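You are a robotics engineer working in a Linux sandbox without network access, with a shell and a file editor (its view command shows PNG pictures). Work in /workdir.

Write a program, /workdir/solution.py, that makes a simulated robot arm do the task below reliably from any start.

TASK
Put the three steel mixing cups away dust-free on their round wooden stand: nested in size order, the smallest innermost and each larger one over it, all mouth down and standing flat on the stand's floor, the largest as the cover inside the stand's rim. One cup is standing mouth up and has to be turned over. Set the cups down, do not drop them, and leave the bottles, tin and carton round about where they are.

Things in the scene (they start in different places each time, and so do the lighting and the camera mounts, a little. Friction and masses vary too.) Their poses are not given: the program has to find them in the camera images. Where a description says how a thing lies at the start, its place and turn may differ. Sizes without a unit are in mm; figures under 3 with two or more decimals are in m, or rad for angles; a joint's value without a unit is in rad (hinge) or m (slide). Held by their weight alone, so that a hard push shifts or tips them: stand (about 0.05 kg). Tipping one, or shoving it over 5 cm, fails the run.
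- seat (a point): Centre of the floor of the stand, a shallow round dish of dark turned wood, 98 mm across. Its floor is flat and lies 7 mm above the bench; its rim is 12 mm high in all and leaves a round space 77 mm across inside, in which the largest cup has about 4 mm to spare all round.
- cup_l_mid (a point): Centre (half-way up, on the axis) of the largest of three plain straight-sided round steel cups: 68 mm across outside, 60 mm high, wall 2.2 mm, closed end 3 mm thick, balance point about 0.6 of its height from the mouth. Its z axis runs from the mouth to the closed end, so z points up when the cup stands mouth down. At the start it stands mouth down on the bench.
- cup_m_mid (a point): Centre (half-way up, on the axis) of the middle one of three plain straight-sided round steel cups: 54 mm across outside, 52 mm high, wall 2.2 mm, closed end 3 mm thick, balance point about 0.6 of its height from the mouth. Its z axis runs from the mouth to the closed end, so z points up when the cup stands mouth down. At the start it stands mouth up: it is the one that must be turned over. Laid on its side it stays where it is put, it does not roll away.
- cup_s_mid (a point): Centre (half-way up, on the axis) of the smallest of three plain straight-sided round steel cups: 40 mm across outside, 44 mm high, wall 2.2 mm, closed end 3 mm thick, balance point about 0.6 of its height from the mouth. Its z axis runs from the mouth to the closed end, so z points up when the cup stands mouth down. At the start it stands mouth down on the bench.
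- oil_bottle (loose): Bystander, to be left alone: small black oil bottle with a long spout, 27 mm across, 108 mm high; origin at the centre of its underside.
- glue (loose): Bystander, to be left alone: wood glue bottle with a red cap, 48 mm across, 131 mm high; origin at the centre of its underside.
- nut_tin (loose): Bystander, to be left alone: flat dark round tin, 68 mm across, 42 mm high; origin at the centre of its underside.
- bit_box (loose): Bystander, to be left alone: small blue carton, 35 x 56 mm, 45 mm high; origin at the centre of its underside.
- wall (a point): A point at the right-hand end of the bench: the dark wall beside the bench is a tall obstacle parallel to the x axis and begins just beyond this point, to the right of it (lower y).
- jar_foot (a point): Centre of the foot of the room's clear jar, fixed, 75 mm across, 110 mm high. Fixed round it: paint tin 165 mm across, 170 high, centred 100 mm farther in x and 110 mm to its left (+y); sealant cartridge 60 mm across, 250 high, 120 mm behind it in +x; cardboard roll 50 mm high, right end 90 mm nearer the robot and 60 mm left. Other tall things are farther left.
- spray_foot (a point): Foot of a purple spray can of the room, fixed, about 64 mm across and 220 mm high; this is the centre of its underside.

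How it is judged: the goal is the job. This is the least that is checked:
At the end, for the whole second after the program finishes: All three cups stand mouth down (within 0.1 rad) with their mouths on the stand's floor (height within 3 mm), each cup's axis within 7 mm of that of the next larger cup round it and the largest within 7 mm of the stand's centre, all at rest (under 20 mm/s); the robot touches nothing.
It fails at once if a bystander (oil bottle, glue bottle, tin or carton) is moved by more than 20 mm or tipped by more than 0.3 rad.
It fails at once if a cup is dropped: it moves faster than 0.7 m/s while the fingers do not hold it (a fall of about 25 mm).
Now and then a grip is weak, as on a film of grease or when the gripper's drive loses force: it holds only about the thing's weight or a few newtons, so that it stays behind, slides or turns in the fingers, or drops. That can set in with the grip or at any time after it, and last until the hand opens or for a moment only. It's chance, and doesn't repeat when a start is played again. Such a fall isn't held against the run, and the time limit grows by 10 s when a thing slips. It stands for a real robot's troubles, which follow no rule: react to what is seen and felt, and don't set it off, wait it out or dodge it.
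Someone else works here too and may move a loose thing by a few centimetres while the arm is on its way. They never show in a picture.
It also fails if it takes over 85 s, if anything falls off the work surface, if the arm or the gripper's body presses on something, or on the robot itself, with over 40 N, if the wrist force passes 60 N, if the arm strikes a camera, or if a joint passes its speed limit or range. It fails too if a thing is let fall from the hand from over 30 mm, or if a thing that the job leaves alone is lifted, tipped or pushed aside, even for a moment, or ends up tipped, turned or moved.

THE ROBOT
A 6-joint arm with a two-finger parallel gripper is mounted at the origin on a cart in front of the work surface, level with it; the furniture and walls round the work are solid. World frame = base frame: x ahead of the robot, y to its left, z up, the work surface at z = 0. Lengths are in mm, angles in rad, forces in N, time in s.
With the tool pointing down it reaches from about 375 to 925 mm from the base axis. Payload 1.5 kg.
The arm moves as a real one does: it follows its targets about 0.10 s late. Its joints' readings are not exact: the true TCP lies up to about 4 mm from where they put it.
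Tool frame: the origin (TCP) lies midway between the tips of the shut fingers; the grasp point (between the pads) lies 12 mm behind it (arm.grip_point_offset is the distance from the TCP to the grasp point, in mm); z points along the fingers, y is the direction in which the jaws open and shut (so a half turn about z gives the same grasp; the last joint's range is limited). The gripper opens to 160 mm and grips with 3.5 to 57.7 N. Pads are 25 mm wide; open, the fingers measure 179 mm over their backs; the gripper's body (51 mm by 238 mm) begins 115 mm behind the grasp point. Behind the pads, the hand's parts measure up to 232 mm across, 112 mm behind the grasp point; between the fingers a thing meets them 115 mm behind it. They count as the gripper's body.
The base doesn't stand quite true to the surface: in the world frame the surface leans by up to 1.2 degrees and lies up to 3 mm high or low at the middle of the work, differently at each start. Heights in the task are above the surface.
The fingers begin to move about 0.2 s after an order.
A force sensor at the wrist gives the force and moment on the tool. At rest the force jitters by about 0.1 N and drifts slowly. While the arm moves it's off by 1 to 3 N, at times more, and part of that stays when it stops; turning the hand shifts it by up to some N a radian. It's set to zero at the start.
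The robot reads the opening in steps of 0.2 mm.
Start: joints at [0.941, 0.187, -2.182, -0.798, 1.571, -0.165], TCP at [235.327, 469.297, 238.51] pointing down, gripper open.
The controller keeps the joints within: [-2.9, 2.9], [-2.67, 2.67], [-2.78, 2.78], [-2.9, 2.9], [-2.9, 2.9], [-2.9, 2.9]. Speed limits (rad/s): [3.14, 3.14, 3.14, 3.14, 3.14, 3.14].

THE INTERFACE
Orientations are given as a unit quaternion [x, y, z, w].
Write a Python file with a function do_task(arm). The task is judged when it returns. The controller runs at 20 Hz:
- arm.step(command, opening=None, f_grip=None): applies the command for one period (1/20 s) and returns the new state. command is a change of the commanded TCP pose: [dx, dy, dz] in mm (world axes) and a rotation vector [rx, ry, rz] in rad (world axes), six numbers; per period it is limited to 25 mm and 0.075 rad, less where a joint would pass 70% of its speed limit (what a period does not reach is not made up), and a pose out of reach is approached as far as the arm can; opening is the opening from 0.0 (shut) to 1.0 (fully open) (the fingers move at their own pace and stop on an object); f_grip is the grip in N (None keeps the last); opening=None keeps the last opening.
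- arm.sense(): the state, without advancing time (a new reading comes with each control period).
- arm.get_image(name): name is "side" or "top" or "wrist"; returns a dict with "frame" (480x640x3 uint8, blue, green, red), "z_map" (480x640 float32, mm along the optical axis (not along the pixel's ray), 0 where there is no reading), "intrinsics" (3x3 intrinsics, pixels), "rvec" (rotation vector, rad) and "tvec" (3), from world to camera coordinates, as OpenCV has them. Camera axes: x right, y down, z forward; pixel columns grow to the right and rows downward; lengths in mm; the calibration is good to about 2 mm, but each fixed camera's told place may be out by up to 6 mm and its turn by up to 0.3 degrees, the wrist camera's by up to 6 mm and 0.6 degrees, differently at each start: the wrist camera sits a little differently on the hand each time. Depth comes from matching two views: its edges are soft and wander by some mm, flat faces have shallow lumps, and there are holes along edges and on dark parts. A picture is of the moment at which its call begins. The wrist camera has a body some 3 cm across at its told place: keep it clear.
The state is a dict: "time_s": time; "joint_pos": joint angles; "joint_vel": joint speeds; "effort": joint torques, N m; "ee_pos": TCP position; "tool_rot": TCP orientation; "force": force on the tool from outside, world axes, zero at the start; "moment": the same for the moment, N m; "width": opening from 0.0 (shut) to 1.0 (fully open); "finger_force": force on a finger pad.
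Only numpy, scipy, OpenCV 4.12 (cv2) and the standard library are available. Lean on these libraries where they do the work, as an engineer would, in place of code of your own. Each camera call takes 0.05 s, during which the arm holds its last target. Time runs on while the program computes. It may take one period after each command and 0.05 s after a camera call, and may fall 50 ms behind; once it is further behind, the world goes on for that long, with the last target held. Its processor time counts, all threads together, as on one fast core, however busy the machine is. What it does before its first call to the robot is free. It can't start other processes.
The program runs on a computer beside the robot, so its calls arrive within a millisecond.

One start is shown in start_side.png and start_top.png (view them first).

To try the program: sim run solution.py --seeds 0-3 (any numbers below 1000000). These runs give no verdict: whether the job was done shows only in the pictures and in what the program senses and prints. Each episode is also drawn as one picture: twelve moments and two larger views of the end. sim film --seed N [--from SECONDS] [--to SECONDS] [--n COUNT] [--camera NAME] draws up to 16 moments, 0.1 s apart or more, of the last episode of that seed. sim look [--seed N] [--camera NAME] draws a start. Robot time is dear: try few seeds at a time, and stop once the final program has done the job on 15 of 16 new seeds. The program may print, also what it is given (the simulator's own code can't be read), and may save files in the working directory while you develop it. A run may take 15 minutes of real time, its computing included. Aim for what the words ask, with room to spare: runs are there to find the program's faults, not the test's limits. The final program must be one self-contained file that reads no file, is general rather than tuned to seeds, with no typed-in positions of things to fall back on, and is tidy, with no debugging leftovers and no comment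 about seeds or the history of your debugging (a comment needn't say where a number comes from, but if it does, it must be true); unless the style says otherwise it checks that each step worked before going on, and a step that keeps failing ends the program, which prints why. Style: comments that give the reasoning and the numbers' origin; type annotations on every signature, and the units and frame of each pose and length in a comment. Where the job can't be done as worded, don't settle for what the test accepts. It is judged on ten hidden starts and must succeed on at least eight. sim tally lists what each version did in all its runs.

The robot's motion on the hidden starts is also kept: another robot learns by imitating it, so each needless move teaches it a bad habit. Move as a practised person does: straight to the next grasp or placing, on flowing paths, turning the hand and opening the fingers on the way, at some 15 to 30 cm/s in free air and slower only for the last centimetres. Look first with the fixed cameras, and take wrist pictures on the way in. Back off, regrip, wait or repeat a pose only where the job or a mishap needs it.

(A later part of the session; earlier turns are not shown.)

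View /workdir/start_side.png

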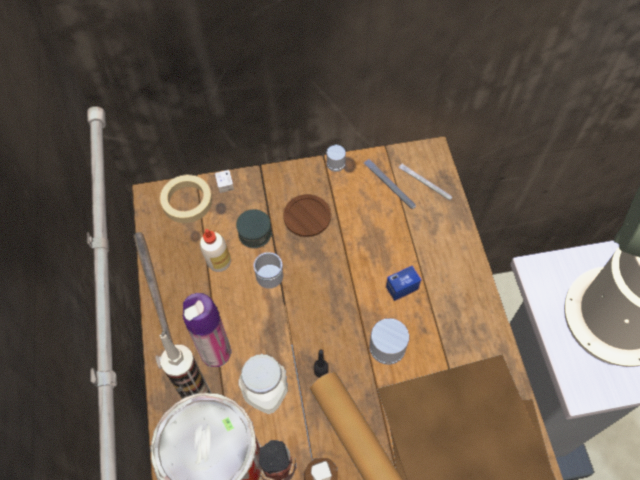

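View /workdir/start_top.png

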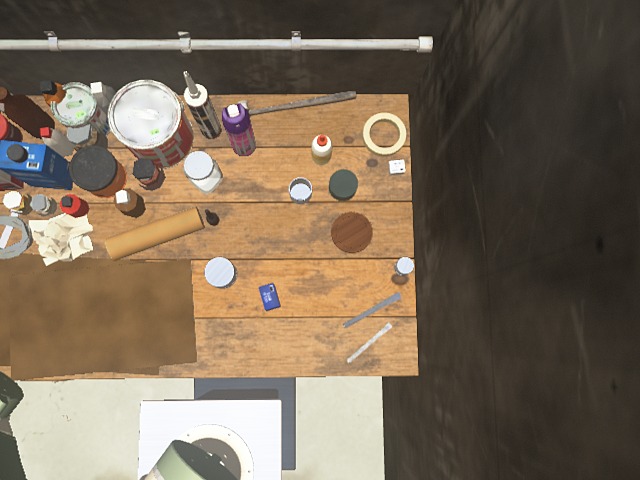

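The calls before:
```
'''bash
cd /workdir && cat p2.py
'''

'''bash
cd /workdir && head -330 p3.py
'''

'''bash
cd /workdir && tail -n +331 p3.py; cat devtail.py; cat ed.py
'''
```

```text


# ------------------------------------------------------------------------------ the arm's shape

# Link lengths, mm, fitted to the joint and TCP readings.
SHOULDER_HEIGHT, UPPER_ARM, FOREARM = 339.56, 420.47, 333.94
SIDE_OFFSET, WRIST_LINK, HAND_LENGTH = 86.33, 206.47, 275.17
# Joint ranges for planning: inside the controller's, and clear of folded and singular postures.
JOINT_LOW = np.array([-2.7, -2.5, -2.72, -2.5, 0.35, -2.85])
JOINT_HIGH = np.array([2.7, 2.5, -0.3, 1.0, 2.79, 2.85])
# Radii (mm) of the balls that arm_posture lays over the arm, sized from depth pictures of it.
ARM_RADII = np.array([38.0, 38, 50, 50, 45, 45, 70, 70])
GRIP_DEPTH = 12.0  # the grasp point lies this far behind the TCP, mm
HEADROOM = 17.0  # mm kept over a cup, the stand or the bench while moving sideways
FINGER_ROOM = 13.0  # each open finger passes a cup by this much, mm


def hand_rotation(poses: Array) -> Array:
    """Rotations (..., 3, 3) from the tool frame for hand poses (..., 5)."""
    cy, sy = np.cos(poses[..., 3]), np.sin(poses[..., 3])
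    ct, st = np.cos(poses[..., 4]), np.sin(poses[..., 4])
    entries = [cy * ct, sy, cy * st, sy * ct, -cy, sy * st, st, 0 * st, -ct]
    return np.stack(entries, -1).reshape(*poses.shape[:-1], 3, 3)


def hand_frame(pose: Array) -> Array:
    """4x4 transform from the tool frame for one hand pose."""
    return rigid(hand_rotation(pose), pose[:3])


def hand_poses(points: Array, yaws: Array, tilt: float, anchor: Array) -> Array:
    """Hand poses (points, yaws, 5) that bring `anchor` (tool frame, mm) to each point (mm)."""
    poses = np.zeros((len(points), len(yaws), 5))
    poses[..., 3], poses[..., 4] = yaws, tilt
    poses[..., :3] = points[:, None] - hand_rotation(poses[0]) @ anchor
    return poses


def arm_posture(poses: Array) -> tuple[Array, Array]:
    """Joint angles (n, 6) and the centres of the arm's balls (n, 8, 3; mm) for hand poses (n, 5).

    The bench's small lean is ignored. A pose out of reach gives a straight elbow."""
    rotation = hand_rotation(poses)
    fingers = rotation[..., 2]
    wrist = poses[:, :3] - HAND_LENGTH * fingers
    radius = np.maximum(np.hypot(wrist[:, 0], wrist[:, 1]), SIDE_OFFSET)
    q1 = np.arctan2(wrist[:, 1], wrist[:, 0]) - np.arcsin(SIDE_OFFSET / radius)
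    ahead = np.column_stack([np.cos(q1), np.sin(q1), 0 * q1])
    left = np.cross(UP, ahead)

    def along(pitch: Array) -> Array:
        """Unit vectors in the arm's plane, `pitch` from the vertical."""
        return np.sin(pitch)[:, None] * ahead + np.cos(pitch)[:, None] * UP

    pitch = np.arctan2(-fingers[:, 2], np.sum(fingers * ahead, axis=1))
    link = along(pitch)
    joint4 = wrist - WRIST_LINK * link
    out, high = np.sum(joint4 * ahead, axis=1), joint4[:, 2] - SHOULDER_HEIGHT
    bend = np.arccos(np.clip((out ** 2 + high ** 2 - UPPER_ARM ** 2 - FOREARM ** 2)
                             / (2 * UPPER_ARM * FOREARM), -1, 1))
    q2 = np.arctan2(out, high) - np.arctan2(FOREARM * np.sin(bend), UPPER_ARM + FOREARM * np.cos(bend))
    q5 = np.arccos(-np.sum(fingers * left, axis=1))
    q6 = np.arctan2(-np.sum(rotation[..., 1] * link, axis=1), np.sum(rotation[..., 0] * link, axis=1))
    q6 = q1 - poses[:, 3] + wrap(q6 - q1 + poses[:, 3])  # the yaw counts whole turns
    elbow = SHOULDER_HEIGHT * UP + UPPER_ARM * along(q2)
    forearm_end = joint4 - SIDE_OFFSET * left
    balls = [wrist - 65 * link, wrist - 130 * link, joint4, forearm_end,
             (elbow + 3 * forearm_end) / 4, (elbow + forearm_end) / 2, elbow, elbow + 130 * left]
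    return np.column_stack([q1, q2, -bend, pitch - q2 - bend, q5, q6]), np.stack(balls, axis=1)


def open_gap(shape: Shape) -> float:
    """Opening with which the fingers pass round a cup, mm."""
    return 2 * (shape.radius + FINGER_ROOM)


def hand_balls(gap: float, load: Thing | None = None) -> Array:
    """Balls [x, y, z, radius] (tool frame, mm) that cover the hand, open by `gap`, and its load."""
    balls = [(x, side * (gap / 2 + 5), z, 6.5)
             for side in (-1, 1) for x in (-7, 7) for z in (-5, -17, -29, -42)]
    balls += [(0, side * (gap / 2 + 7), z, 14) for side in (-1, 1) for z in (-60, -82, -104)]
    balls += [(0, y, z, 32) for y in np.linspace(-92, 92, 6) for z in (-148, -192)]
    balls += [(69, 13, -200, 22), (0, 0, -240, 34), (0, 0, -HAND_LENGTH - 8, 40)]  # camera, wrist
    if load is not None:
        balls += [(*point, 1.0) for point in load.rims(8)[:16]] + [(*load.centre, load.shape.radius)]
    return np.array(balls)


# ------------------------------------------------------------------------------ obstacles

class Site:
    """What stands on the bench: the cups and the stand as things, all else as a height map."""

    CELL, TOP = 5.0, 280.0  # mm; whatever reaches TOP counts as endlessly high
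    ORIGIN, SIZE = np.array([200.0, -560.0]), (152, 232)  # corner (mm) and cells in x and y

    def __init__(self, top: View, side: View) -> None:
        """Find everything in the fixed cameras' pictures."""
        self.things: dict[Shape, Thing] = {}
        self.cached: tuple[Shape | None, Array] | None = None
        points = top.cloud[top.solid & in_work_area(top.cloud)]
        self.wall = float(np.median(points[(points[:, 2] > self.TOP) & (points[:, 2] < 500), 1]))
        for shape, axis in ((STAND, -UP), (CUPS[2], UP), (CUPS[1], -UP), (CUPS[0], UP)):
            thing, score = find(top, shape, [axis], self.wall)
            if thing is None or score < 0.5:
                raise GiveUp(f"the {shape.name} is not to be seen")
            self.things[shape] = thing
            top.hide(thing.rims(16))  # so that no part of it is taken for a smaller thing
        # The two cameras disagree by up to some 20 mm; half-way between them is the best guess.
        steps = np.arange(-24, 25, 3)
        half = np.median([search(side, [thing], grid(steps, steps, np.zeros(1)))[0].centre - thing.centre
                          for thing in self.things.values()], axis=0) / 2
        top.shift(rigid(np.eye(3), half))
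        side.shift(rigid(np.eye(3), -half))
        self.things = {shape: thing.at(thing.centre + half) for shape, thing in self.things.items()}
        self.wall += half[1]

        above, aslant = (self.highest(self.others(view.cloud[view.solid], 14)).astype(np.float32)
                         for view in (top, side))
        # From so far off, depth loses the edges and thin tips of tall things: pad them.
        tall = np.maximum(above, aslant)
        tall = cv2.dilate(np.where(tall > 75, tall + 25, 0), np.ones((3, 3), np.uint8))
        self.heights = np.maximum(np.where(above > 12, above, 0), tall)
        oil, _ = find(top, OIL_BODY, [UP], self.wall)  # so thin that only its colour shows it
        if oil is not None:
            self.heights[self.footprint(oil, 2)] = OIL_HEIGHT
        # Files and the mat are too flat for the height map, but no place to lay a cup.
        mat = cv2.morphologyEx(top.colour("brown"), cv2.MORPH_OPEN, np.ones((11, 11), np.uint8))
        litter = top.thinned(np.maximum(top.colour("steel"), mat)) > 0.8
        self.littered = self.highest(self.others(top.cloud[litter & top.solid], 14)) > -np.inf

    def others(self, points: Array, margin: float) -> Array:
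        """The points (n, 3) not on the stand and over `margin` mm from it, the cups and the wall."""
        keep = (points[:, 1] > self.wall + 1.5 * margin) & (points[:, 2] < self.TOP + 20)
        keep &= np.hypot(*(points[:, :2] - self.things[STAND].centre[:2]).T) > STAND.radius
        for thing in self.things.values():
            near = np.flatnonzero((np.abs(points[:, 0] - thing.centre[0]) < 50 + margin)
                                  & (np.abs(points[:, 1] - thing.centre[1]) < 50 + margin))
            keep[near] &= thing.distance(points[near]) > margin
        return points[keep]

    def cells(self, points: Array) -> tuple[Array, Array]:
        """Map indices of points (..., 2 or 3; mm); points off the map get its nearest edge."""
        return tuple(np.clip(((points[..., k] - self.ORIGIN[k]) / self.CELL).astype(np.int32),
                             0, self.SIZE[k] - 1) for k in (0, 1))

    def highest(self, points: Array) -> Array:
        """Height of the highest of the points in each cell, mm; -inf where there is none."""
        inside = points[:, :2] - self.ORIGIN
        points = points[np.all((inside > 0) & (inside < self.CELL * np.array(self.SIZE)), axis=1)]
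        heights = np.full(self.SIZE[0] * self.SIZE[1], -np.inf)
        np.maximum.at(heights, np.ravel_multi_index(self.cells(points), self.SIZE), points[:, 2])
        return heights.reshape(self.SIZE)

    def footprint(self, thing: Thing, margin: float) -> Array:
        """The cells that lie under a thing or within `margin` mm of it."""
        spots = (thing.rims(16)[:, None] + ring(margin, 0, 8)).reshape(-1, 3)
        corners = np.column_stack(self.cells(spots)[::-1])
        return cv2.fillConvexPoly(np.zeros(self.SIZE, np.uint8), cv2.convexHull(corners), 1) > 0

    def put(self, thing: Thing) -> None:
        """Record a thing's place; whatever the map showed there was the thing itself."""
        self.things[thing.shape] = thing
        self.heights[self.footprint(thing, 3)] = 0
        self.cached = None

    def absorb(self, view: View) -> None:
        """Bring the height map up to date from a wrist picture."""
        seen = self.highest(self.others(view.cloud[view.usable & (view.thinned(view.depth) < 450)], 7))
        # Only seeing bare bench proves a cell free: a tall thing's top may be out of the picture.
        self.heights = np.where(seen > 7, np.maximum(self.heights, seen),
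                                np.where(seen > -5, 0, self.heights)).astype(np.float32)
        self.cached = None

    def relief(self, *without: Shape | None) -> Array:
        """Height (mm) of everything but the named things."""
        heights = self.heights.copy()
        heights[:, :int((self.wall - self.ORIGIN[1]) / self.CELL) + 1] = self.TOP + self.CELL
        for thing in self.things.values():
            if thing.shape not in without:
                under = self.footprint(thing, 0)
                heights[under] = np.maximum(heights[under], thing.centre[2] + thing.half_height)
        return heights

    def distances(self, without: Shape | None) -> Array:
        """Squared distance in cells, up to 255, to all but the bench, the stand and one cup.

        Indexed by level, x and y. Bytes keep it quick enough to redo while the arm moves."""
        if self.cached is None or self.cached[0] is not without:
            heights = self.relief(without, STAND)
            flat = np.zeros((int(self.TOP / self.CELL), heights.size), np.uint8)
            for level in range(len(flat)):
                free = (heights < (level + 0.5) * self.CELL).view(np.uint8)
                across = cv2.distanceTransform(free, cv2.DIST_L2, 3)
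                flat[level] = cv2.convertScaleAbs(across * across).ravel()
            squared = flat.copy()
            for below in range(1, 16):
                slant = cv2.add(flat[:-below], np.full_like(flat[:-below], below ** 2))  # saturates
                np.minimum(squared[below:], slant, out=squared[below:])
            self.cached = (without, squared.reshape(-1, *self.SIZE))
        return self.cached[1]

    def clearance(self, poses: Array, balls: Array, without: Shape | None) -> Array:
        """Least room round the arm and hand at poses (..., 5); negative where it can't be.

        In mm, but counted for more where the surroundings are known better than the map."""
        flat = poses.reshape(-1, 5)
        joints, arm = arm_posture(flat)
        # A joint's last 0.15 rad count as a tight spot, and so does the forearm by the base.
        least = np.minimum(170 * np.minimum(joints - JOINT_LOW, JOINT_HIGH - joints).min(axis=1),
                           np.hypot(arm[:, 3, 0], arm[:, 3, 1]) - 150)
        possible = least > 0
        flat = flat[possible]
        hand = (hand_rotation(flat).reshape(-1, 3) @ balls[:, :3].T).reshape(-1, 3, len(balls))
        centres = np.concatenate([hand.transpose(0, 2, 1) + flat[:, None, :3], arm[possible]],
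                                 axis=1, dtype=np.float32)
        radii = np.concatenate([balls[:, 3], ARM_RADII], dtype=np.float32)
        in_sight = np.concatenate([balls[:, 2] > -50, np.zeros(len(ARM_RADII), bool)])
        field, cells = self.distances(without), self.cells(centres)
        level = np.clip((centres[..., 2] / self.CELL).astype(np.int32), 0, len(field) - 1)
        millimetres = np.append((np.sqrt(np.arange(255)) - 0.5) * self.CELL, 200).astype(np.float32)
        room = (millimetres[field[(level, *cells)]] - radii) * np.where(in_sight, 1.7, 1).astype(np.float32)
        ground = np.float32(STAND.height) * self.footprint(self.things[STAND], 6)
        room = np.minimum(room, 4 * (centres[..., 2] - radii - ground[cells]))
        least[possible] = np.minimum(least[possible], room.min(axis=1))
        return least.reshape(poses.shape[:-1])

    def free_spots(self, shape: Shape, start: Array) -> Array:
        """Places (n, 2; mm) to put a cup down, nearest to the way from `start` to the stand."""
        free = ((self.relief(shape) == 0) & ~self.littered).astype(np.uint8)
        room = cv2.distanceTransform(free, cv2.DIST_L2, 5) * self.CELL
        spots = grid(np.arange(WORK_X[0] + 60, WORK_X[1] - 60, 25),
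                     np.arange(self.wall + 90, WORK_Y[1] - 60, 25), np.zeros(1))[:, :2]
        spots = spots[room[self.cells(spots)] > shape.radius + 26]
        way = (np.linalg.norm(spots - start[:2], axis=1)
               + np.linalg.norm(spots - self.things[STAND].centre[:2], axis=1))
        return spots[np.argsort(way)[:70]]

    def headroom(self, pose: Array, load: Thing | None) -> float:
        """How far (mm) the hand must rise from a pose before it is free to move sideways."""
        if load is None:
            centre, lowest = pose[:3], pose[2] - 12.5 * abs(np.sin(pose[4]))  # a pad's corner
        else:
            cup = load.through(hand_frame(pose))
            centre, lowest = cup.centre, cup.centre[2] - cup.half_height
        tops = [thing.centre[2] + thing.half_height for thing in self.things.values()
                if (load is None or thing.shape is not load.shape)
                and np.linalg.norm(thing.centre[:2] - centre[:2]) < thing.shape.radius + 20]
        return max(0.0, max(tops, default=0.0) + HEADROOM - lowest)

    def seat(self, shape: Shape) -> Array:
        """Where a cup's centre belongs, mm: the play is shared between stand and inner cup."""
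        stand = self.things[STAND]
        index = CUPS.index(shape)
        inner = self.things[CUPS[index - 1]] if index else stand
        return np.array([*(stand.centre[:2] + inner.centre[:2]) / 2, self.floor + shape.height / 2])

    @property
    def floor(self) -> float:
        """Height of the stand's floor, mm."""
        return self.things[STAND].centre[2] - STAND.height / 2 + STAND.base

    def off_centre(self, shape: Shape) -> float:
        """How far a cup is from the stand's axis, mm."""
        return float(np.linalg.norm((self.things[shape].centre - self.things[STAND].centre)[:2]))

    def is_seated(self, shape: Shape) -> bool:
        """Whether a cup stands mouth down on the stand's floor with room for the next over it."""
        cup = self.things[shape]
        return cup.axis[2] > 0.997 and abs(cup.mouth[2] - self.floor) < 2.5 and self.off_centre(shape) < 5.5


# ------------------------------------------------------------------------------ planning

PERIOD = 0.05
CRUISE, NEAR_SPEED = 280.0, 105.0  # mm/s in free air and close by a cup
AIM_SPEED, CREEP_SPEED = 50.0, 14.0  # mm/s just before going over a cup, and touching down
ACCELERATION = 600.0  # mm/s^2, between NEAR_SPEED and CRUISE
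TURN_SPEED, JOINT_SPEED = 1.35, 1.9  # rad/s, under the controller's 1.5 and 2.2
YAWS = np.radians(np.arange(-210, 196, 15))
TILTS = np.radians(np.arange(-60, 61, 15))
MAX_TILT = np.radians(63)  # further over, the wrist camera comes too near the bench
LOWEST_GRASP = 25.0  # mm above the bench: a leaning pad's corner is 17 mm below the grasp point
QUARTER = np.pi / 2


def crowding(clearance: Array) -> Array:
    """What a tight spot is worth avoiding, in seconds. The map can be some 13 mm out."""
    return np.where(clearance > 0, 0.8 * (np.maximum(26 - clearance, 0) / 10) ** 2, np.inf)


def effort(start: Array, goal: Array) -> Array:
    """Rough time (s) between hand poses, plus a little for any travel or turning."""
    change = goal - start
    travel = np.linalg.norm(change[..., :3], axis=-1) / CRUISE
    turning = np.hypot(change[..., 3], change[..., 4]) / TURN_SPEED
    return np.maximum(travel, turning) + 0.3 * (travel + turning)


def carrying_effort(start: Array, goal: Array) -> Array:
    """Like effort; the camera should lead, or the load hides the goal all the way."""
    way = (goal - start)[..., :2]
    ahead = way[..., 0] * np.cos(goal[..., 3]) + way[..., 1] * np.sin(goal[..., 3])
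    return effort(start, goal) + 0.8 * np.maximum(0.3 - ahead / (np.linalg.norm(way, axis=-1) + 1), 0)


def lean_in_hand(load: Thing) -> float:
    """A held cup's turn about the jaws' axis; 0 when its mouth points along the fingers."""
    return float(np.arctan2(-load.axis[0], -load.axis[2]))


def grasp_pose(cup: Thing, yaw: float, tilt: float) -> Array:
    """Hand pose that takes a cup at its balance point, where its weight cannot turn it."""
    point = cup.centre + BALANCE * cup.shape.height * cup.axis
    point[2] = max(point[2], LOWEST_GRASP)
    if abs(cup.axis[2]) < 1:  # the jaws must be square to its axis
        heading = np.arctan2(cup.axis[1], cup.axis[0])
        yaw += wrap(2 * (heading - yaw)) / 2
    return hand_poses(point[None], np.array([yaw]), tilt, -GRIP_DEPTH * UP)[0, 0]


def placing_pose(load: Thing, centre: Array, yaw: float, rest: float) -> Array:
    """Hand pose that has the load at `centre` (mm), turned by `rest` from mouth down."""
    return hand_poses(centre[None], np.array([yaw]), wrap(rest - lean_in_hand(load)), load.centre)[0, 0]


@dataclass(frozen=True)
class Placing:
    """Where to set a cup down: on the stand, or else at `spot` (x, y in mm) on the bench."""
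    spot: Array | None
    yaw: float
    rest: float  # the cup's turn from mouth down: 0, a quarter either way or a half
    cost: float

    def floor(self, site: Site) -> float:
        """Height of the surface that the cup is to rest on, mm."""
        return site.floor if self.spot is None else 0.0

    def pose(self, site: Site, load: Thing) -> Array:
        """The hand pose at which the load touches down."""
        shape = load.shape
        if self.spot is None:
            return placing_pose(load, site.seat(shape), self.yaw, self.rest)
        height = shape.radius if abs(self.rest) == QUARTER else shape.height / 2
        return placing_pose(load, np.array([*self.spot, height]), self.yaw, self.rest)


class Planner:
    """Chooses how to take one cup and where to put it, looking ahead as far as the stand."""

    def __init__(self, site: Site, shape: Shape, start: Array, for_stand: bool) -> None:
        """`start`: where the cup is, mm. `for_stand`: False if it is only to be cleared away."""
        self.site, self.shape, self.start, self.for_stand = site, shape, start, for_stand
        self.balls = hand_balls(open_gap(shape))
        self.known: dict[tuple[bool, int], tuple[Array, Array]] = {}
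        self.onward: dict[float, Array] = {}

    def pose_cost(self, poses: Array) -> Array:
        """Cost (s) of working at these hand poses; an upright hand sees and holds best."""
        lean = poses[..., 4]
        return crowding(self.site.clearance(poses, self.balls, self.shape)) + lean ** 2 + lean ** 4

    @cached_property
    def spots(self) -> Array:
        """Free places on the bench (n, 2), mm."""
        return self.site.free_spots(self.shape, self.start)

    def options(self, on_stand: bool, tilt: float) -> tuple[Array, Array]:
        """Hand poses (places, yaws, 5) round the cup on the stand or the bench, and their costs."""
        key = (on_stand, round(np.degrees(tilt)))
        if key not in self.known:
            if on_stand:
                points = self.site.seat(self.shape)[None] + BALANCE * self.shape.height * UP
            else:
                points = np.pad(self.spots, ((0, 0), (0, 1)), constant_values=LOWEST_GRASP + 2)
            poses = hand_poses(points, YAWS, tilt, -GRIP_DEPTH * UP)
            self.known[key] = (poses, self.pose_cost(poses))
        return self.known[key]

    def onward_cost(self, rest: float, tilt: float) -> Array:
        """Cost (places, yaws) of swinging over a cup just laid down, and taking it to the stand."""
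        regrasps = np.sign(rest) * TILTS[-3:]
        for regrasp in set(regrasps) - set(self.onward):
            poses, cost = self.options(False, regrasp)
            final, final_cost = self.options(True, regrasp - rest)
            few = np.argsort(final_cost[0])[:12]
            self.onward[regrasp] = cost + self.options(False, 0.0)[1] + np.min(
                carrying_effort(poses[:, :, None], final[0, few]) + final_cost[0, few], axis=-1)
        return np.min([self.onward[regrasp] + abs(regrasp - tilt) / TURN_SPEED
                       for regrasp in regrasps], axis=0)

    def placing(self, starts: Array, start_costs: Array, load: Thing,
                direct: bool) -> tuple[int, Placing]:
        """The cheapest of the hand poses `starts` (n, 5), and the best placing from it: straight
        onto the stand if `direct`, else on the bench."""
        best = (0, Placing(None, 0.0, 0.0, np.inf))
        for rest in (0.0,) if direct else (0.0, QUARTER, -QUARTER, np.pi):
            tilt = wrap(rest - lean_in_hand(load))
            if abs(tilt) > MAX_TILT or (not direct and len(self.spots) == 0):
                continue
            poses, costs = self.options(direct, tilt)
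            if not direct and self.for_stand:
                # Laying a cup on its side is the useful step; standing it up is a last resort.
                onward = self.onward_cost(rest, tilt) if abs(rest) == QUARTER else np.inf
                costs = costs + np.minimum(onward, 40 + 10 * rest)
            travel = (carrying_effort if direct else effort)(starts[:, None, None], poses)
            total = start_costs[:, None, None] + travel + costs
            start, place, yaw = np.unravel_index(np.argmin(total), total.shape)
            if total[start, place, yaw] < best[1].cost:
                best = (start, Placing(None if direct else self.spots[place], YAWS[yaw], rest,
                                       total[start, place, yaw]))
        return best

    def best_placing(self, hand: Array, load: Thing) -> Placing:
        """The best placing for a cup held at the pose `hand`."""
        for direct in (True, False) if self.for_stand else (False,):
            placing = self.placing(hand[None], np.zeros(1), load, direct)[1]
            if np.isfinite(placing.cost):
                return placing
        raise GiveUp(f"there is no room to set the {self.shape.name} down")

    def best_grasp(self, hand: Array) -> tuple[Array, Placing]:
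        """The best grasp pose to go to from the pose `hand`, and the placing that follows it."""
        cup = self.site.things[self.shape]
        if abs(cup.axis[2]) == 1:
            families = [YAWS]
        else:  # within a family the cup sits alike in the hand
            heading = np.arctan2(cup.axis[1], cup.axis[0])
            families = [heading + np.pi * np.array(turns) for turns in ((-2, 0, 2), (-1, 1))]
        for direct in (True, False) if self.for_stand else (False,):
            choices = []
            for yaws, tilt in product(families, TILTS):
                poses = np.array([grasp_pose(cup, yaw, tilt) for yaw in yaws])
                costs = effort(hand, poses) + self.pose_cost(poses)
                load = cup.through(np.linalg.inv(hand_frame(poses[0])))
                few = np.argsort(costs)[:len(costs) if direct else 8]
                if np.isfinite(costs[few[0]]):
                    start, placing = self.placing(poses[few], costs[few], load, direct)
                    choices.append((poses[few[start]], placing))
            choices = [choice for choice in choices if np.isfinite(choice[1].cost)]
            if choices:
                return min(choices, key=lambda choice: choice[1].cost)
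        raise GiveUp(f"there is no room to take the {self.shape.name}")


def arcs(start: Array, goal: Array, styles: Array, count: int) -> Array:
    """Curves (styles, count, 5) that leave `start` upwards and come down to `goal` (hand poses).

    A style is [pull upwards at the start, pull upwards at the goal, bulge away from the base,
    bulge away from the wall (all mm), shares of the way at which the hand's turn begins, ends]."""
    u = np.linspace(0, 1, count)
    leave, arrive, bulge_x, bulge_y, begin, end = styles.T[:, :, None]
    turn = np.clip((u - begin) / (end - begin), 0, 1)
    progress = np.stack([np.broadcast_to(u, turn.shape)] * 3 + [turn] * 2, -1)
    curves = start + (goal - start) * progress ** 2 * (3 - 2 * progress)
    curves[..., 2] += 3 * u * (1 - u) * (leave * (1 - u) + arrive * u)
    curves[..., :2] += np.stack([bulge_x, bulge_y], -1) * np.sin(np.pi * u)[:, None] ** 2
    return curves


ARC_STYLES = np.array([(leave, arrive, *variant)
                       for leave, arrive in product((20, 70, 140, 240), (35, 80, 150, 250))
                       for variant in ((0, 0, 0, 1), (0, 0, 0.25, 1), (0, 0, 0, 0.75), (60, 0, 0, 1),
                                       (110, 0, 0.25, 1), (0, 90, 0.15, 0.85))], float)


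def step_times(curves: Array, speed: Array | float) -> Array:
    """Time (s) for each step along curves (..., n, 5) at `speed` mm/s, or slower while turning."""
    steps = np.diff(curves, axis=-2)
    return np.maximum(np.linalg.norm(steps[..., :3], axis=-1) / speed,
                      np.hypot(steps[..., 3], steps[..., 4]) / TURN_SPEED)


def timed(curve: Array, speed: Array | float) -> Array:
    """One hand pose per control period along a curve (n, 5), without its first."""
    joint_steps = np.abs(np.diff(arm_posture(curve)[0], axis=0)).max(axis=1)
    clock = np.cumsum([0, *np.maximum(step_times(curve, speed), joint_steps / JOINT_SPEED)])
    ticks = np.linspace(0, clock[-1], int(np.ceil(clock[-1] / PERIOD)) + 1)[1:]
    return np.column_stack([np.interp(ticks, clock, column) for column in curve.T])


def raised(pose: Array, height: float) -> Array:
    """The hand pose `height` mm higher."""
    return pose + [0, 0, height, 0, 0]


def straight(start: Array, goal: Array, speed: float) -> Array:
    """One hand pose per control period along a straight line at `speed` mm/s."""
    return timed(np.linspace(start, goal, 20), speed)


@dataclass(frozen=True)
class Route:
    """Hand poses, one per period; the first `rise` go straight up, the last `descent` down."""
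    poses: Array
    rise: int
    descent: int


def plan_route(site: Site, start: Array, goal: Array, gap: float, load: Thing | None) -> Route:
    """The quickest roomy way between two hand poses, with the fingers `gap` mm apart."""
    balls, without = hand_balls(gap, load), load.shape if load else None
    top, entry = raised(start, site.headroom(start, load)), raised(goal, site.headroom(goal, load))
    curves = arcs(top, entry, ARC_STYLES, 24)
    tight = crowding(site.clearance(curves[:, 1:-1], balls, without))
    costs = step_times(curves, CRUISE).sum(axis=1) + tight.mean(axis=1) + 0.4 * tight.max(axis=1)
    if not np.isfinite(costs.min()):
        raise Blocked("there is no clear way")
    curve = arcs(top, entry, ARC_STYLES[[np.argmin(costs)]], 80)[0]
    lengths = np.linalg.norm(np.diff(curve[:, :3], axis=0), axis=1)
    to_an_end = np.minimum(np.cumsum(lengths), np.cumsum(lengths[::-1])[::-1])
    speed = np.minimum(np.sqrt(NEAR_SPEED ** 2 + 2 * ACCELERATION * to_an_end), CRUISE)
    rise, descent = straight(start, top, 1.5 * NEAR_SPEED), straight(entry, goal, NEAR_SPEED)
    if load is not None and entry[2] - goal[2] > 2 * HEADROOM:
        # The joints take some 0.3 s to catch up after a turn, and the cups have under 5 mm of play.
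        brim = raised(entry, -HEADROOM)
        descent = np.vstack([straight(entry, brim, AIM_SPEED), straight(brim, goal, NEAR_SPEED)])
    return Route(np.vstack([rise, timed(curve, speed), descent]), len(rise), len(descent))


def plan_swing(site: Site, start: Array, goal: Array, shape: Shape) -> Array | None:
    """Hand poses straight to a grasp, if the open fingers are already on either side of the cup."""
    if np.linalg.norm((goal - start)[:3]) > 35 or abs(goal[3] - start[3]) > 0.3:
        return None
    line, balls = np.linspace(start, goal, 12), hand_balls(open_gap(shape))
    centres = balls[:, :3] @ hand_rotation(line).transpose(0, 2, 1) + line[:, None, :3]
    if (np.min(site.things[shape].distance(centres) - balls[:, 3]) < 4
            or site.clearance(line, balls, shape).min() < 3):
        return None
    return straight(start, goal, NEAR_SPEED)
```

```text


# ------------------------------------------------------------------------------ motion

# The controller's first target as the task gives it (world frame; yaw = joint 1 - joint 6).
# Commands are changes of that target, and the readings at the start sag some mm below it.
START_POSE = np.array([235.327, 469.297, 238.51, 1.106, 0.0])
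GRIP_FORCE = 22.0  # N: ample for a cup, yet it slides before a jam nears the wrist's 60 N
LAG_GAIN = 0.65  # share of the sideways lag that is made up; about the best on logged motion
BUMP_FORCE, TOUCH_FORCE = 10.0, 4.0  # N; the sensor is off by up to 3 N in motion


class Robot:
    """Streams hand poses to the arm, smoothed so that corners and corrections flow."""

    WINDOW = np.hanning(11)[1:-1] / np.hanning(11).sum()  # 0.45 s

    def __init__(self, arm: Any) -> None:
        """Calibrate the wrist camera and find the bench in the top camera's picture."""
        self.arm, self.state = arm, arm.sense()
        wrist, top = arm.get_image("wrist"), arm.get_image("top")
        tool = rigid(Rotation.from_quat(self.state["tool_rot"]).as_matrix(), self.state["ee_pos"])
        self.told_mount = np.linalg.inv(tool) @ camera_pose(wrist)  # 4x4, camera to tool frame
        self.mount = calibrate_wrist(wrist, self.told_mount, self.gap)
        self.top = View(top, camera_pose(top), 12.0)
        self.from_world = bench_frame(self.top)  # 4x4, as the top camera has it
        self.top.shift(self.from_world)
        self.level = 0.0  # mm by which the wrist camera finds the bench higher than that

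        self.target = hand_frame(START_POSE)  # 4x4, world frame: the controller's target
        self.earlier_targets = deque([START_POSE[:3]] * 2, 2)  # world frame
        self.lag = np.zeros(3)  # mm, world frame
        self.lead = np.array([*moved(self.from_world, START_POSE[:3]), *START_POSE[3:]])
        self.recent = deque([np.append(self.lead, 0.0)] * len(self.WINDOW), len(self.WINDOW))
        self.sent = deque([self.recent[0]] * 3, 3)
        self.path = np.zeros((0, 5))
        self.half_done = False
        self.opening = FULL_GAP  # mm, as ordered
        self.forces = deque([self.state["force"]] * 8, 8)

    @property
    def gap(self) -> float:
        """The opening as read, mm."""
        return self.state["width"] * FULL_GAP

    @property
    def weak(self) -> bool:
        """Whether the fingers press with much less than the ordered force."""
        return self.state["finger_force"] < 0.6 * GRIP_FORCE

    @property
    def to_bench(self) -> Array:
        """4x4 transform from the world frame."""
        return rigid(np.eye(3), -self.level * UP) @ self.from_world

    @property
    def tool(self) -> Array:
        """4x4 transform from the tool frame, as the joints read."""
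        return self.to_bench @ rigid(Rotation.from_quat(self.state["tool_rot"]).as_matrix(),
                                     self.state["ee_pos"])

    @property
    def push(self) -> Array:
        """The force that has come on in the last 0.2 s or so, N; slow drift doesn't count."""
        return self.forces[-1] - np.median(list(self.forces)[:5], axis=0)

    def follow(self, path: Array) -> None:
        """Take up a new path, one hand pose per period, and count forces from here."""
        self.path = path
        self.forces.extend([self.state["force"]] * self.forces.maxlen)

    def send(self, point: Array) -> None:
        """Command a hand pose, with the bench's level as a sixth number, for one period."""
        self.sent.append(point)
        wanted = np.linalg.inv(self.from_world) @ hand_frame(raised(point[:5], point[5]))
        shift = wanted[:3, 3] - LAG_GAIN * self.lag - self.target[:3, 3]
        turn = Rotation.from_matrix(wanted[:3, :3] @ self.target[:3, :3].T).as_rotvec()
        # Stay within the controller's limits, so that its target remains known.
        shift *= min(1.0, 24.0 / (np.linalg.norm(shift) + 1e-9))
        turn *= min(1.0, 0.074 / (np.linalg.norm(turn) + 1e-9))
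        self.target = rigid(Rotation.from_rotvec(turn).as_matrix() @ self.target[:3, :3],
                            self.target[:3, 3] + shift)
        self.state = self.arm.step(np.concatenate([shift, turn]), self.opening / FULL_GAP, GRIP_FORCE)
        self.forces.append(self.state["force"])
        # The arm should be where its targets were 1.5 periods ago; what it lacks sideways is lag.
        miss = (self.state["ee_pos"] - np.mean(self.earlier_targets, axis=0)) * [1, 1, 0]
        self.lag += 0.5 * (miss - self.lag)
        self.earlier_targets.append(self.target[:3, 3])

    def step(self, halved: bool = False) -> None:
        """Advance one period along the path; at its end, come to rest.

        A `halved` step goes half the way, and the next step the other half."""
        if not self.half_done:
            if len(self.path):
                self.lead, self.path = self.path[0], self.path[1:]
            self.recent.append(np.append(self.lead, self.level))
        smooth = self.WINDOW @ np.array(self.recent)
        self.half_done = halved
        self.send((smooth + self.sent[-1]) / 2 if halved else smooth)

    def stop(self, in_contact: bool) -> None:
        """Stop at once; in contact, where the arm is now, which is two periods behind its target."""
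        point = self.sent[0 if in_contact else -1]
        self.recent.extend([point] * len(self.WINDOW))
        self.lead, self.path = raised(point[:5], point[5] - self.level), self.path[:0]

    def wait(self, seconds: float, until: Callable[[], bool] = lambda: False) -> bool:
        """Keep stepping until the condition holds; False if the time ran out first."""
        for _ in range(round(seconds / PERIOD)):
            self.step()
            if until():
                return True
        return False

    def has_in_view(self, point: Array) -> bool:
        """Whether the wrist camera sees a point (mm) clear of the fingers and the hand's body."""
        ray = moved(np.linalg.inv(self.tool), point) - self.mount[:3, 3]
        return -ray[0] < 0.42 * ray[2] and abs(ray[1]) < 0.22 * ray[2]

    def wrist_view(self, focus: Array) -> tuple[View, Array]:
        """A wrist picture, levelled on the bench round `focus` (mm), and the tool's 4x4 frame."""
        if len(self.path):
            self.step(halved=True)  # the arm holds still for a picture; ease into and out of that
        gap, image = self.gap, self.arm.get_image("wrist")
        self.earlier_targets.append(self.target[:3, 3])
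        tool = camera_pose(image) @ np.linalg.inv(self.told_mount)
        view = View(image, self.to_bench @ tool @ self.mount, 4.0)
        body = box((-26, 26), (-119, 119), (-130, -110))
        fingers = [np.vstack([box((-13, 13), (side * gap / 2, side * (gap / 2 + thickness)), (z, z))
                              for z, thickness in ((0, 10), (-115, 22))]) for side in (-1, 1)]
        for part in (body, *fingers):
            view.hide(moved(self.to_bench @ tool, part))
        points = view.cloud[view.usable][::7]
        heights = points[np.linalg.norm(points[:, :2] - focus[:2], axis=1) < 160, 2]
        heights = heights[np.abs(heights) < 15]
        if len(heights) > 150:
            rise = np.median(heights[np.abs(heights - np.percentile(heights, 35)) < 2.5])
            self.level += rise
            view.shift(rigid(np.eye(3), -rise * UP))
        return view, self.to_bench @ tool

    def fixed_view(self, name: str) -> View:
        """A picture from a fixed camera, levelled on the bench."""
        image = self.arm.get_image(name)
        view = View(image, camera_pose(image), 12.0)
        view.shift(bench_frame(view))
        return view


# ------------------------------------------------------------------------------ the job

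CREEP = 4.0  # mm above and below the expected touch-down that are crept through
SLIP = 6.0  # mm that a cup's mouth may shift in the fingers before it counts as a slip
TRIES = 6  # grasps per cup


class Job:
    """The sequence of the work, with its checks and recoveries."""

    def __init__(self, arm: Any) -> None:
        self.robot = Robot(arm)
        self.site = Site(self.robot.top, self.robot.fixed_view("side"))
        self.load: Thing | None = None  # the cup in the hand, tool frame

    def run(self) -> None:
        """Move cups until all three are seen seated, then withdraw."""
        tries = dict.fromkeys(CUPS, 0)
        while True:
            shape, for_stand = self.next_cup()
            try:
                if shape is None:
                    shape = CUPS[-1]
                    return self.withdraw()
                tries[shape] += 1
                if tries[shape] > TRIES:
                    raise GiveUp(f"the {shape.name} is still not in place after {TRIES} tries")
                self.place(self.pick(shape, for_stand), for_stand)
            except Mishap as mishap:
                self.note(shape, mishap)
                self.recover(shape)

    def note(self, shape: Shape, what: Mishap | str) -> None:
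        """Report something that did not go to plan."""
        print(f"{self.robot.state['time_s']:.1f} s, {shape.name}: {what}")

    def next_cup(self) -> tuple[Shape | None, bool]:
        """The cup to move next, and whether it is for the stand or only in the way there."""
        for index, shape in enumerate(CUPS):
            if not self.site.is_seated(shape):
                for later in CUPS[:index:-1]:
                    if self.site.off_centre(later) < later.radius + 40:
                        return later, False
                return shape, True
        return None, False

    def advance(self, leave: int = 0) -> None:
        """Follow the path until `leave` periods of it remain, watching force and grip."""
        while len(self.robot.path) > leave:
            self.robot.step()
            self.check_grip()
            if min(np.linalg.norm(self.robot.push), np.linalg.norm(self.robot.forces[-1])) > BUMP_FORCE:
                self.robot.stop(in_contact=True)
                raise Blocked("the hand met something")

    def check_grip(self) -> None:
        """Raise if the fingers have closed on nothing."""
        if self.load is not None and self.robot.gap < 2 * self.load.shape.radius - 8:
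            raise Mishap("it slipped out of the fingers")

    def look(self, focus: Array) -> View:
        """Take a wrist picture of the bench round `focus` (mm) and measure the load in it."""
        view, tool = self.robot.wrist_view(focus)
        if self.load is not None:
            cup, score = refine(view, self.load.through(tool))
            if score < CONVINCING:  # it can only have slid or turned between the pads
                guesses = turned(self.load.through(tool), tool[:3, 1], np.arange(18) * np.pi / 9)
                shifts = grid(np.arange(-36, 37, 6), np.zeros(1), np.arange(-24, 49, 6))
                cup, score = refine(view, search(view, guesses, shifts @ tool[:3, :3].T)[0])
            if score > CONVINCING:  # a cup that is gone shows in the opening, see check_grip
                self.load = cup.through(np.linalg.inv(tool))
            view.hide(self.load.through(tool).rims(16))
        return view

    def track_stand(self, view: View) -> bool:
        """Measure the stand if it is in sight; the cups on it go with it."""
        before = self.site.things[STAND]
        stand = track(view, before)
        if stand is not None:
            riders = [self.site.things[shape] for shape in CUPS if self.site.off_centre(shape) < 15]
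            for thing in (*riders, before):
                self.site.put(thing.at(thing.centre + stand.centre - before.centre))
        return stand is not None

    def steer(self, old: Array, new: Array, shape: Shape) -> bool:
        """Bend the rest of the path from one goal pose to another; False if that won't do."""
        change = new - old
        if np.linalg.norm(change[:2]) > 16 or np.abs(change[3:]).max() > 0.15:
            return False
        if self.site.clearance(new, hand_balls(open_gap(shape)), shape) < 0:
            return False  # what is clear at the goal is clear straight above it too
        self.robot.path = self.robot.path + change
        return True

    def approach(self, shape: Shape, goal: Array) -> bool:
        """Go to a grasp pose, correcting it on the way in. Returns False if the cup or its
        surroundings have changed so much that it needs a new plan."""
        robot, site, expected = self.robot, self.site, self.site.things[shape]
        swing = plan_swing(site, robot.lead, goal, shape)
        if swing is not None:  # it has just been measured, between the open fingers
            robot.follow(swing)
            self.advance()
            return True
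        route = plan_route(site, robot.lead, goal, open_gap(shape), None)
        robot.follow(route.poses)
        self.advance(max(len(route.poses) - route.rise - 2, route.descent))  # clear of the last cup
        robot.opening = open_gap(shape)
        self.advance(route.descent + 1)
        for _ in range(3):
            if not robot.has_in_view(expected.centre):
                self.advance(max(len(robot.path) - 1, 0))
        view = self.look(goal)
        cup = track(view, expected)
        if cup is None:
            raise Mishap("it is not where it was")
        site.put(cup)
        site.absorb(view)
        if cup.axis @ expected.axis < 0.9 or not self.steer(goal, grasp_pose(cup, *goal[3:]), shape):
            return False
        self.advance()
        return True

    def pick(self, shape: Shape, for_stand: bool) -> Placing:
        """Take hold of a cup; returns the placing that the grasp was chosen for."""
        robot, site = self.robot, self.site
        for _ in range(4):
            planner = Planner(site, shape, site.things[shape].centre, for_stand)
            goal, placing = planner.best_grasp(robot.lead)
            if self.approach(shape, goal):
                break
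        else:
            raise Mishap("no grasp held up to a closer look")
        robot.wait(0.25)  # the fingers' delay then covers the rest of the smoothed stop
        robot.opening = 0.0
        diameter = 2 * shape.radius
        robot.wait(0.8, lambda: not robot.weak or robot.gap < diameter - 8)
        if abs(robot.gap - diameter) > 4:
            raise Mishap(f"the fingers closed to {robot.gap:.0f} mm")
        load = site.things[shape].through(np.linalg.inv(robot.tool))
        self.load = load.at(load.centre * [1, 0, 1])  # the jaws have centred it
        return placing

    def set_off(self, placing: Placing) -> tuple[Array, Route]:
        """Start the load on its way; returns the hand pose just above its place, and the route."""
        goal = raised(placing.pose(self.site, self.load), CREEP)
        route = plan_route(self.site, self.robot.lead, goal, 2 * self.load.shape.radius, self.load)
        self.robot.follow(route.poses)
        return goal, route

    def look_at_place(self, goal: Array, placing: Placing) -> None:
        """Measure the load and, if they are in sight, the surroundings of the hand pose `goal`."""
        view = self.look(goal)
        if placing.spot is None:
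            self.track_stand(view)
        self.site.absorb(view)

    def comes_along(self, goal: Array, route: Route, placing: Placing) -> bool:
        """Lift the load by some 20 mm; False if the grip gives way or the cup lags behind."""
        robot, before = self.robot, self.load
        while len(robot.path) > max(len(route.poses) - route.rise - 5, route.descent + 2):
            if robot.weak:
                return False
            self.advance(len(robot.path) - 1)
        self.look_at_place(goal, placing)
        return np.linalg.norm(self.load.mouth - before.mouth) < SLIP

    def put_back(self, start: Array, floor: float) -> bool:
        """Lower a slipping cup towards the hand pose `start`, until it rests at height `floor` (mm)."""
        robot = self.robot
        robot.stop(in_contact=False)
        robot.wait(0.15)
        if robot.lead[2] > start[2] + CREEP:
            robot.follow(straight(robot.lead, raised(start, CREEP), 4 * CREEP_SPEED))
            self.advance()
        return self.touch_down(floor)

    def bring_in(self, goal: Array, route: Route, placing: Placing) -> bool:
        """Carry the load on to just above its place, correcting on the way in. Returns False if
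        the load has slipped or the place has changed so much that it needs a new plan."""
        robot = self.robot
```

```text
        self.advance(route.descent + 2)
        while True:
            self.look_at_place(goal, placing)
            old, goal = goal, raised(placing.pose(self.site, self.load), CREEP)
            if not self.steer(old, goal, self.load.shape):
                self.note(self.load.shape, "it has shifted in the fingers, or its place has changed")
                return False
            self.advance(max(len(robot.path) - 5, 0))
            if not robot.weak or len(robot.path) < 4:  # in a weak grip it may creep: keep watching
                self.advance()
                return True

    def load_height(self) -> float:
        """Height of the load's lowest point, mm."""
        cup = self.load.through(self.robot.tool)
        return cup.centre[2] - cup.half_height

    def touch_down(self, floor: float) -> bool:
        """Creep down until the load bears; False if it then isn't down at height `floor` (mm)."""
        robot = self.robot
        robot.follow(straight(robot.lead, raised(robot.lead, -2 * CREEP), CREEP_SPEED))
        # A weak grip lets the cup slide before the force tells, hence the limit on height.
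        robot.wait(len(robot.path) * PERIOD + 0.3,
                   lambda: robot.push[2] > TOUCH_FORCE or self.load_height() < floor - 2)
        felt = robot.push[2] > TOUCH_FORCE
        robot.stop(in_contact=True)
        self.check_grip()
        if not felt or abs(self.load_height() - floor) > 1.5:  # it may have slid in the fingers
            self.look(robot.lead)
        return self.load_height() < floor + 2

    def deliver(self, placing: Placing, for_stand: bool) -> None:
        """Bring a cup that has just been gripped to rest on its place, still in the hand."""
        robot, site, shape = self.robot, self.site, self.load.shape
        start, start_floor = robot.lead, self.load_height()
        for attempt in range(5):
            try:
                goal, route = self.set_off(placing)
                if attempt == 0 and not self.comes_along(goal, route, placing):
                    if self.put_back(start, start_floor):
                        raise Mishap("the grip was weak, so it was put back")
                elif self.bring_in(goal, route, placing) and self.touch_down(placing.floor(site)):
                    return
            except Blocked as mishap:
                self.note(shape, mishap)
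                robot.wait(0.2)
                self.look(robot.lead)
                there = np.linalg.norm((robot.lead - placing.pose(site, self.load))[:2]) < 8
                if there and self.load_height() < placing.floor(site) + 2:
                    return  # it hung low in the fingers and is down already
            placing = Planner(site, shape, robot.lead, for_stand).best_placing(robot.lead, self.load)
        raise GiveUp(f"the {shape.name} cannot be set down")

    def place(self, placing: Placing, for_stand: bool) -> None:
        """Set the load down, let go and see how it stands."""
        site, shape = self.site, self.load.shape
        self.deliver(placing, for_stand)
        self.release(shape)
        cup = site.things[shape]
        view = self.look(cup.centre)
        if site.off_centre(shape) < 60:
            self.track_stand(view)
        seen = track(view, cup)
        if seen is None:
            raise Mishap("it is not where it was set down")
        site.put(seen)

    def release(self, shape: Shape) -> None:
        """Open the fingers round a cup; if it was held, take it to be where the hand had it."""
        robot = self.robot
        if self.load is not None:
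            self.site.things[shape], self.load = self.load.through(robot.tool), None
        robot.opening = open_gap(shape)
        if not robot.wait(1.5, lambda: robot.gap > robot.opening - FINGER_ROOM):
            raise GiveUp("the fingers do not open")

    def rise(self, height: float, speed: float) -> None:
        """Go straight up by `height` mm at `speed` mm/s and come to rest."""
        robot = self.robot
        robot.follow(straight(robot.lead, raised(robot.lead, height), speed))
        robot.wait(len(robot.path) * PERIOD + 0.45)

    def withdraw(self) -> None:
        """Leave the finished pile and check that it stayed as it was."""
        self.rise(self.site.headroom(self.robot.lead, None) + 40, 1.7 * NEAR_SPEED)
        cover = self.site.things[CUPS[-1]]
        view = self.look(cover.centre)
        self.track_stand(view)
        seen = track(view, cover)
        if seen is not None:
            self.site.put(seen)
        if seen is None or not self.site.is_seated(cover.shape):
            raise Mishap("it did not stay seated")

    def recover(self, shape: Shape) -> None:
        """Stop, open the hand and find the cup again: from here, else from higher up."""
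        robot, site = self.robot, self.site
        unsettled = len(robot.path) > 0 or robot.gap < 2 * shape.radius - 8
        robot.follow(robot.path[:0])
        self.release(shape)
        if unsettled:
            robot.wait(0.4)  # the hand comes to rest, and so does a fallen cup
        if self.relocate(shape):
            return
        self.rise(max(220 - robot.lead[2], 20), CRUISE)
        if self.relocate(shape):
            return
        for name in ("top", "side"):
            view = robot.fixed_view(name)
            for other in CUPS:
                if other is not shape:
                    view.hide(site.things[other].rims(16))
            cup, score = find(view, shape, [UP, -UP, *ring(1, 0, 12)], site.wall)
            if cup is not None and score > CONVINCING:
                return site.put(cup)
        raise GiveUp(f"the {shape.name} cannot be found")

    def relocate(self, shape: Shape) -> bool:
        """Look for a cup with the wrist camera, and at the pile if the cup may have hit it."""
        site = self.site
        view = self.look(self.robot.lead)
        self.track_stand(view)
        cup = track(view, site.things[shape]) or find_fallen(view, shape, site.things[STAND], site.wall)
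        if cup is None:
            return False
        site.put(cup)
        index = CUPS.index(shape)
        if index and 15 < site.off_centre(shape) < 150 and site.is_seated(CUPS[index - 1]):
            view.hide(cup.rims(16))
            inner = (track(view, site.things[CUPS[index - 1]])
                     or find_fallen(view, CUPS[index - 1], site.things[STAND], site.wall))
            if inner is not None:
                site.put(inner)
        return True


def do_task(arm: Any) -> None:
    """Entry point: nest the three cups on the stand."""
    cv2.setNumThreads(1)
    try:
        job = Job(arm)
        job.run()
        print(f"Done: the largest cup stands {job.site.off_centre(CUPS[-1]):.1f} mm off the stand's centre.")
    except GiveUp as reason:
        print(f"Stopped: {reason}.")

import pickle as _p, time as _t, traceback as _tb
_real=do_task
class _Rec:
    def __init__(s,a): s.a=a;s.L=[];s.I=[];s.job=None
    def sense(s): return s.a.sense()
    def step(s,c,o=None,f=None):
        r=s.a.step(c,o,f);s.L.append((r,np.array(c),o));return r
    def get_image(s,n):
        r=s.a.get_image(n);s.I.append((n,s.L[-1][0] if s.L else s.a.sense(),r));return r
def do_task(arm):
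    np.set_printoptions(precision=2,suppress=True,linewidth=200)
    rec=_Rec(arm);G=globals();ev=[]
    now=lambda:rec.L[-1][0]['time_s'] if rec.L else 0
    def say(*a): ev.append(f'{now():.2f} '+' '.join(str(x) for x in a))
    def spy(o,n,f):
        g=G[n] if o is None else getattr(o,n)
        def w(*a,**k):
            t=_t.process_time();r=g(*a,**k);x=f(r,*a)
            if x is not None: say(n,x,f'[{1000*(_t.process_time()-t):.0f}ms]')
            return r
        G.__setitem__(n,w) if o is None else setattr(o,n,w)
    fits=[]
    def rf(r,v,t):
        fits.append((len(rec.I)-1,v.pose.copy(),r[0].rims(),r[1]))
        return f'{t.shape.name} {r[0].centre} {r[0].axis} {r[1]:.2f}'
    spy(None,'refine',rf)
    spy(Job,'look',lambda r,j,f:f'lvl {j.robot.level:.1f} tcp {j.robot.tool[:3,3]} '+(f'load {j.load.centre} {j.load.axis} {np.degrees(lean_in_hand(j.load)):.1f}' if j.load else ''))
    spy(Job,'steer',lambda r,j,o,n,*a:f'{r} {n-o}')
    spy(Job,'pick',lambda r,j,*a:f'gap {j.robot.gap:.1f} ff {j.robot.state["finger_force"]:.1f} load {j.load.centre} {np.degrees(lean_in_hand(j.load)):.1f} trk {j.robot.tool[:3,3]-j.robot.lead[:3]}')
    spy(Job,'touch_down',lambda r,j,p:f'{r} cup {j.load.through(j.robot.tool).centre} h {j.load_height()-p:.1f} push {j.robot.push}')
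    spy(Job,'place',lambda r,j,*a:'off '+str([round(j.site.off_centre(c),1) for c in CUPS]))
    spy(Job,'note',lambda r,j,s,w:f'*** {s.name} {w}')
    spy(Planner,'best_grasp',lambda r,*a:f'{r[0]} {r[1].spot} {r[1].yaw:.2f} {r[1].cost:.1f}')
    spy(None,'plan_route',lambda r,*a:f'{len(r.poses)} {r.rise} {r.descent} to {r.poses[-1]}')
    _st=Robot.send;last=[99.,None]
    _in=Job.__init__
    def ini(j,a): _in(j,a);last[1]=j
    Job.__init__=ini
    def snd(r,p):
        _st(r,p);j=last[1]
        if j and j.load is not None and j.load.shape is not CUPS[0]:
            m=j.load.through(r.tool).mouth;inner=j.site.things[CUPS[CUPS.index(j.load.shape)-1]];h=m[2]-inner.centre[2]-inner.half_height
            if last[0]>0>=h and np.hypot(*(m-inner.centre)[:2])<20: say('ENTRY',(m-inner.centre)[:2],'vs seat',(m-j.site.seat(j.load.shape))[:2])
            last[0]=h
    Robot.send=snd
    if 'SABOTAGE' in G: G['SABOTAGE'](rec,say)
    try: _real(rec)
    except Exception: print(_tb.format_exc())
    key=abs(int(rec.I[1][2]['tvec'].sum()*1000));print('key',key)
    open(f'/workdir/data/r{key}.txt','w').write('\n'.join(ev)+'\n')
    _p.dump((rec.L,rec.I,fits),open(f'/workdir/data/r{key}.pkl','wb'))
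def edit(f,*pairs):
    s=open(f).read()
    for a,b in zip(pairs[::2],pairs[1::2]):
        assert s.count(a)==1,(f,s.count(a),a)
        s=s.replace(a,b)
    open(f,'w').write(s)
def between(f,a,b,new):
    s=open(f).read();i=s.index(a);j=s.index(b,i);open(f,'w').write(s[:i]+new+s[j:])
```

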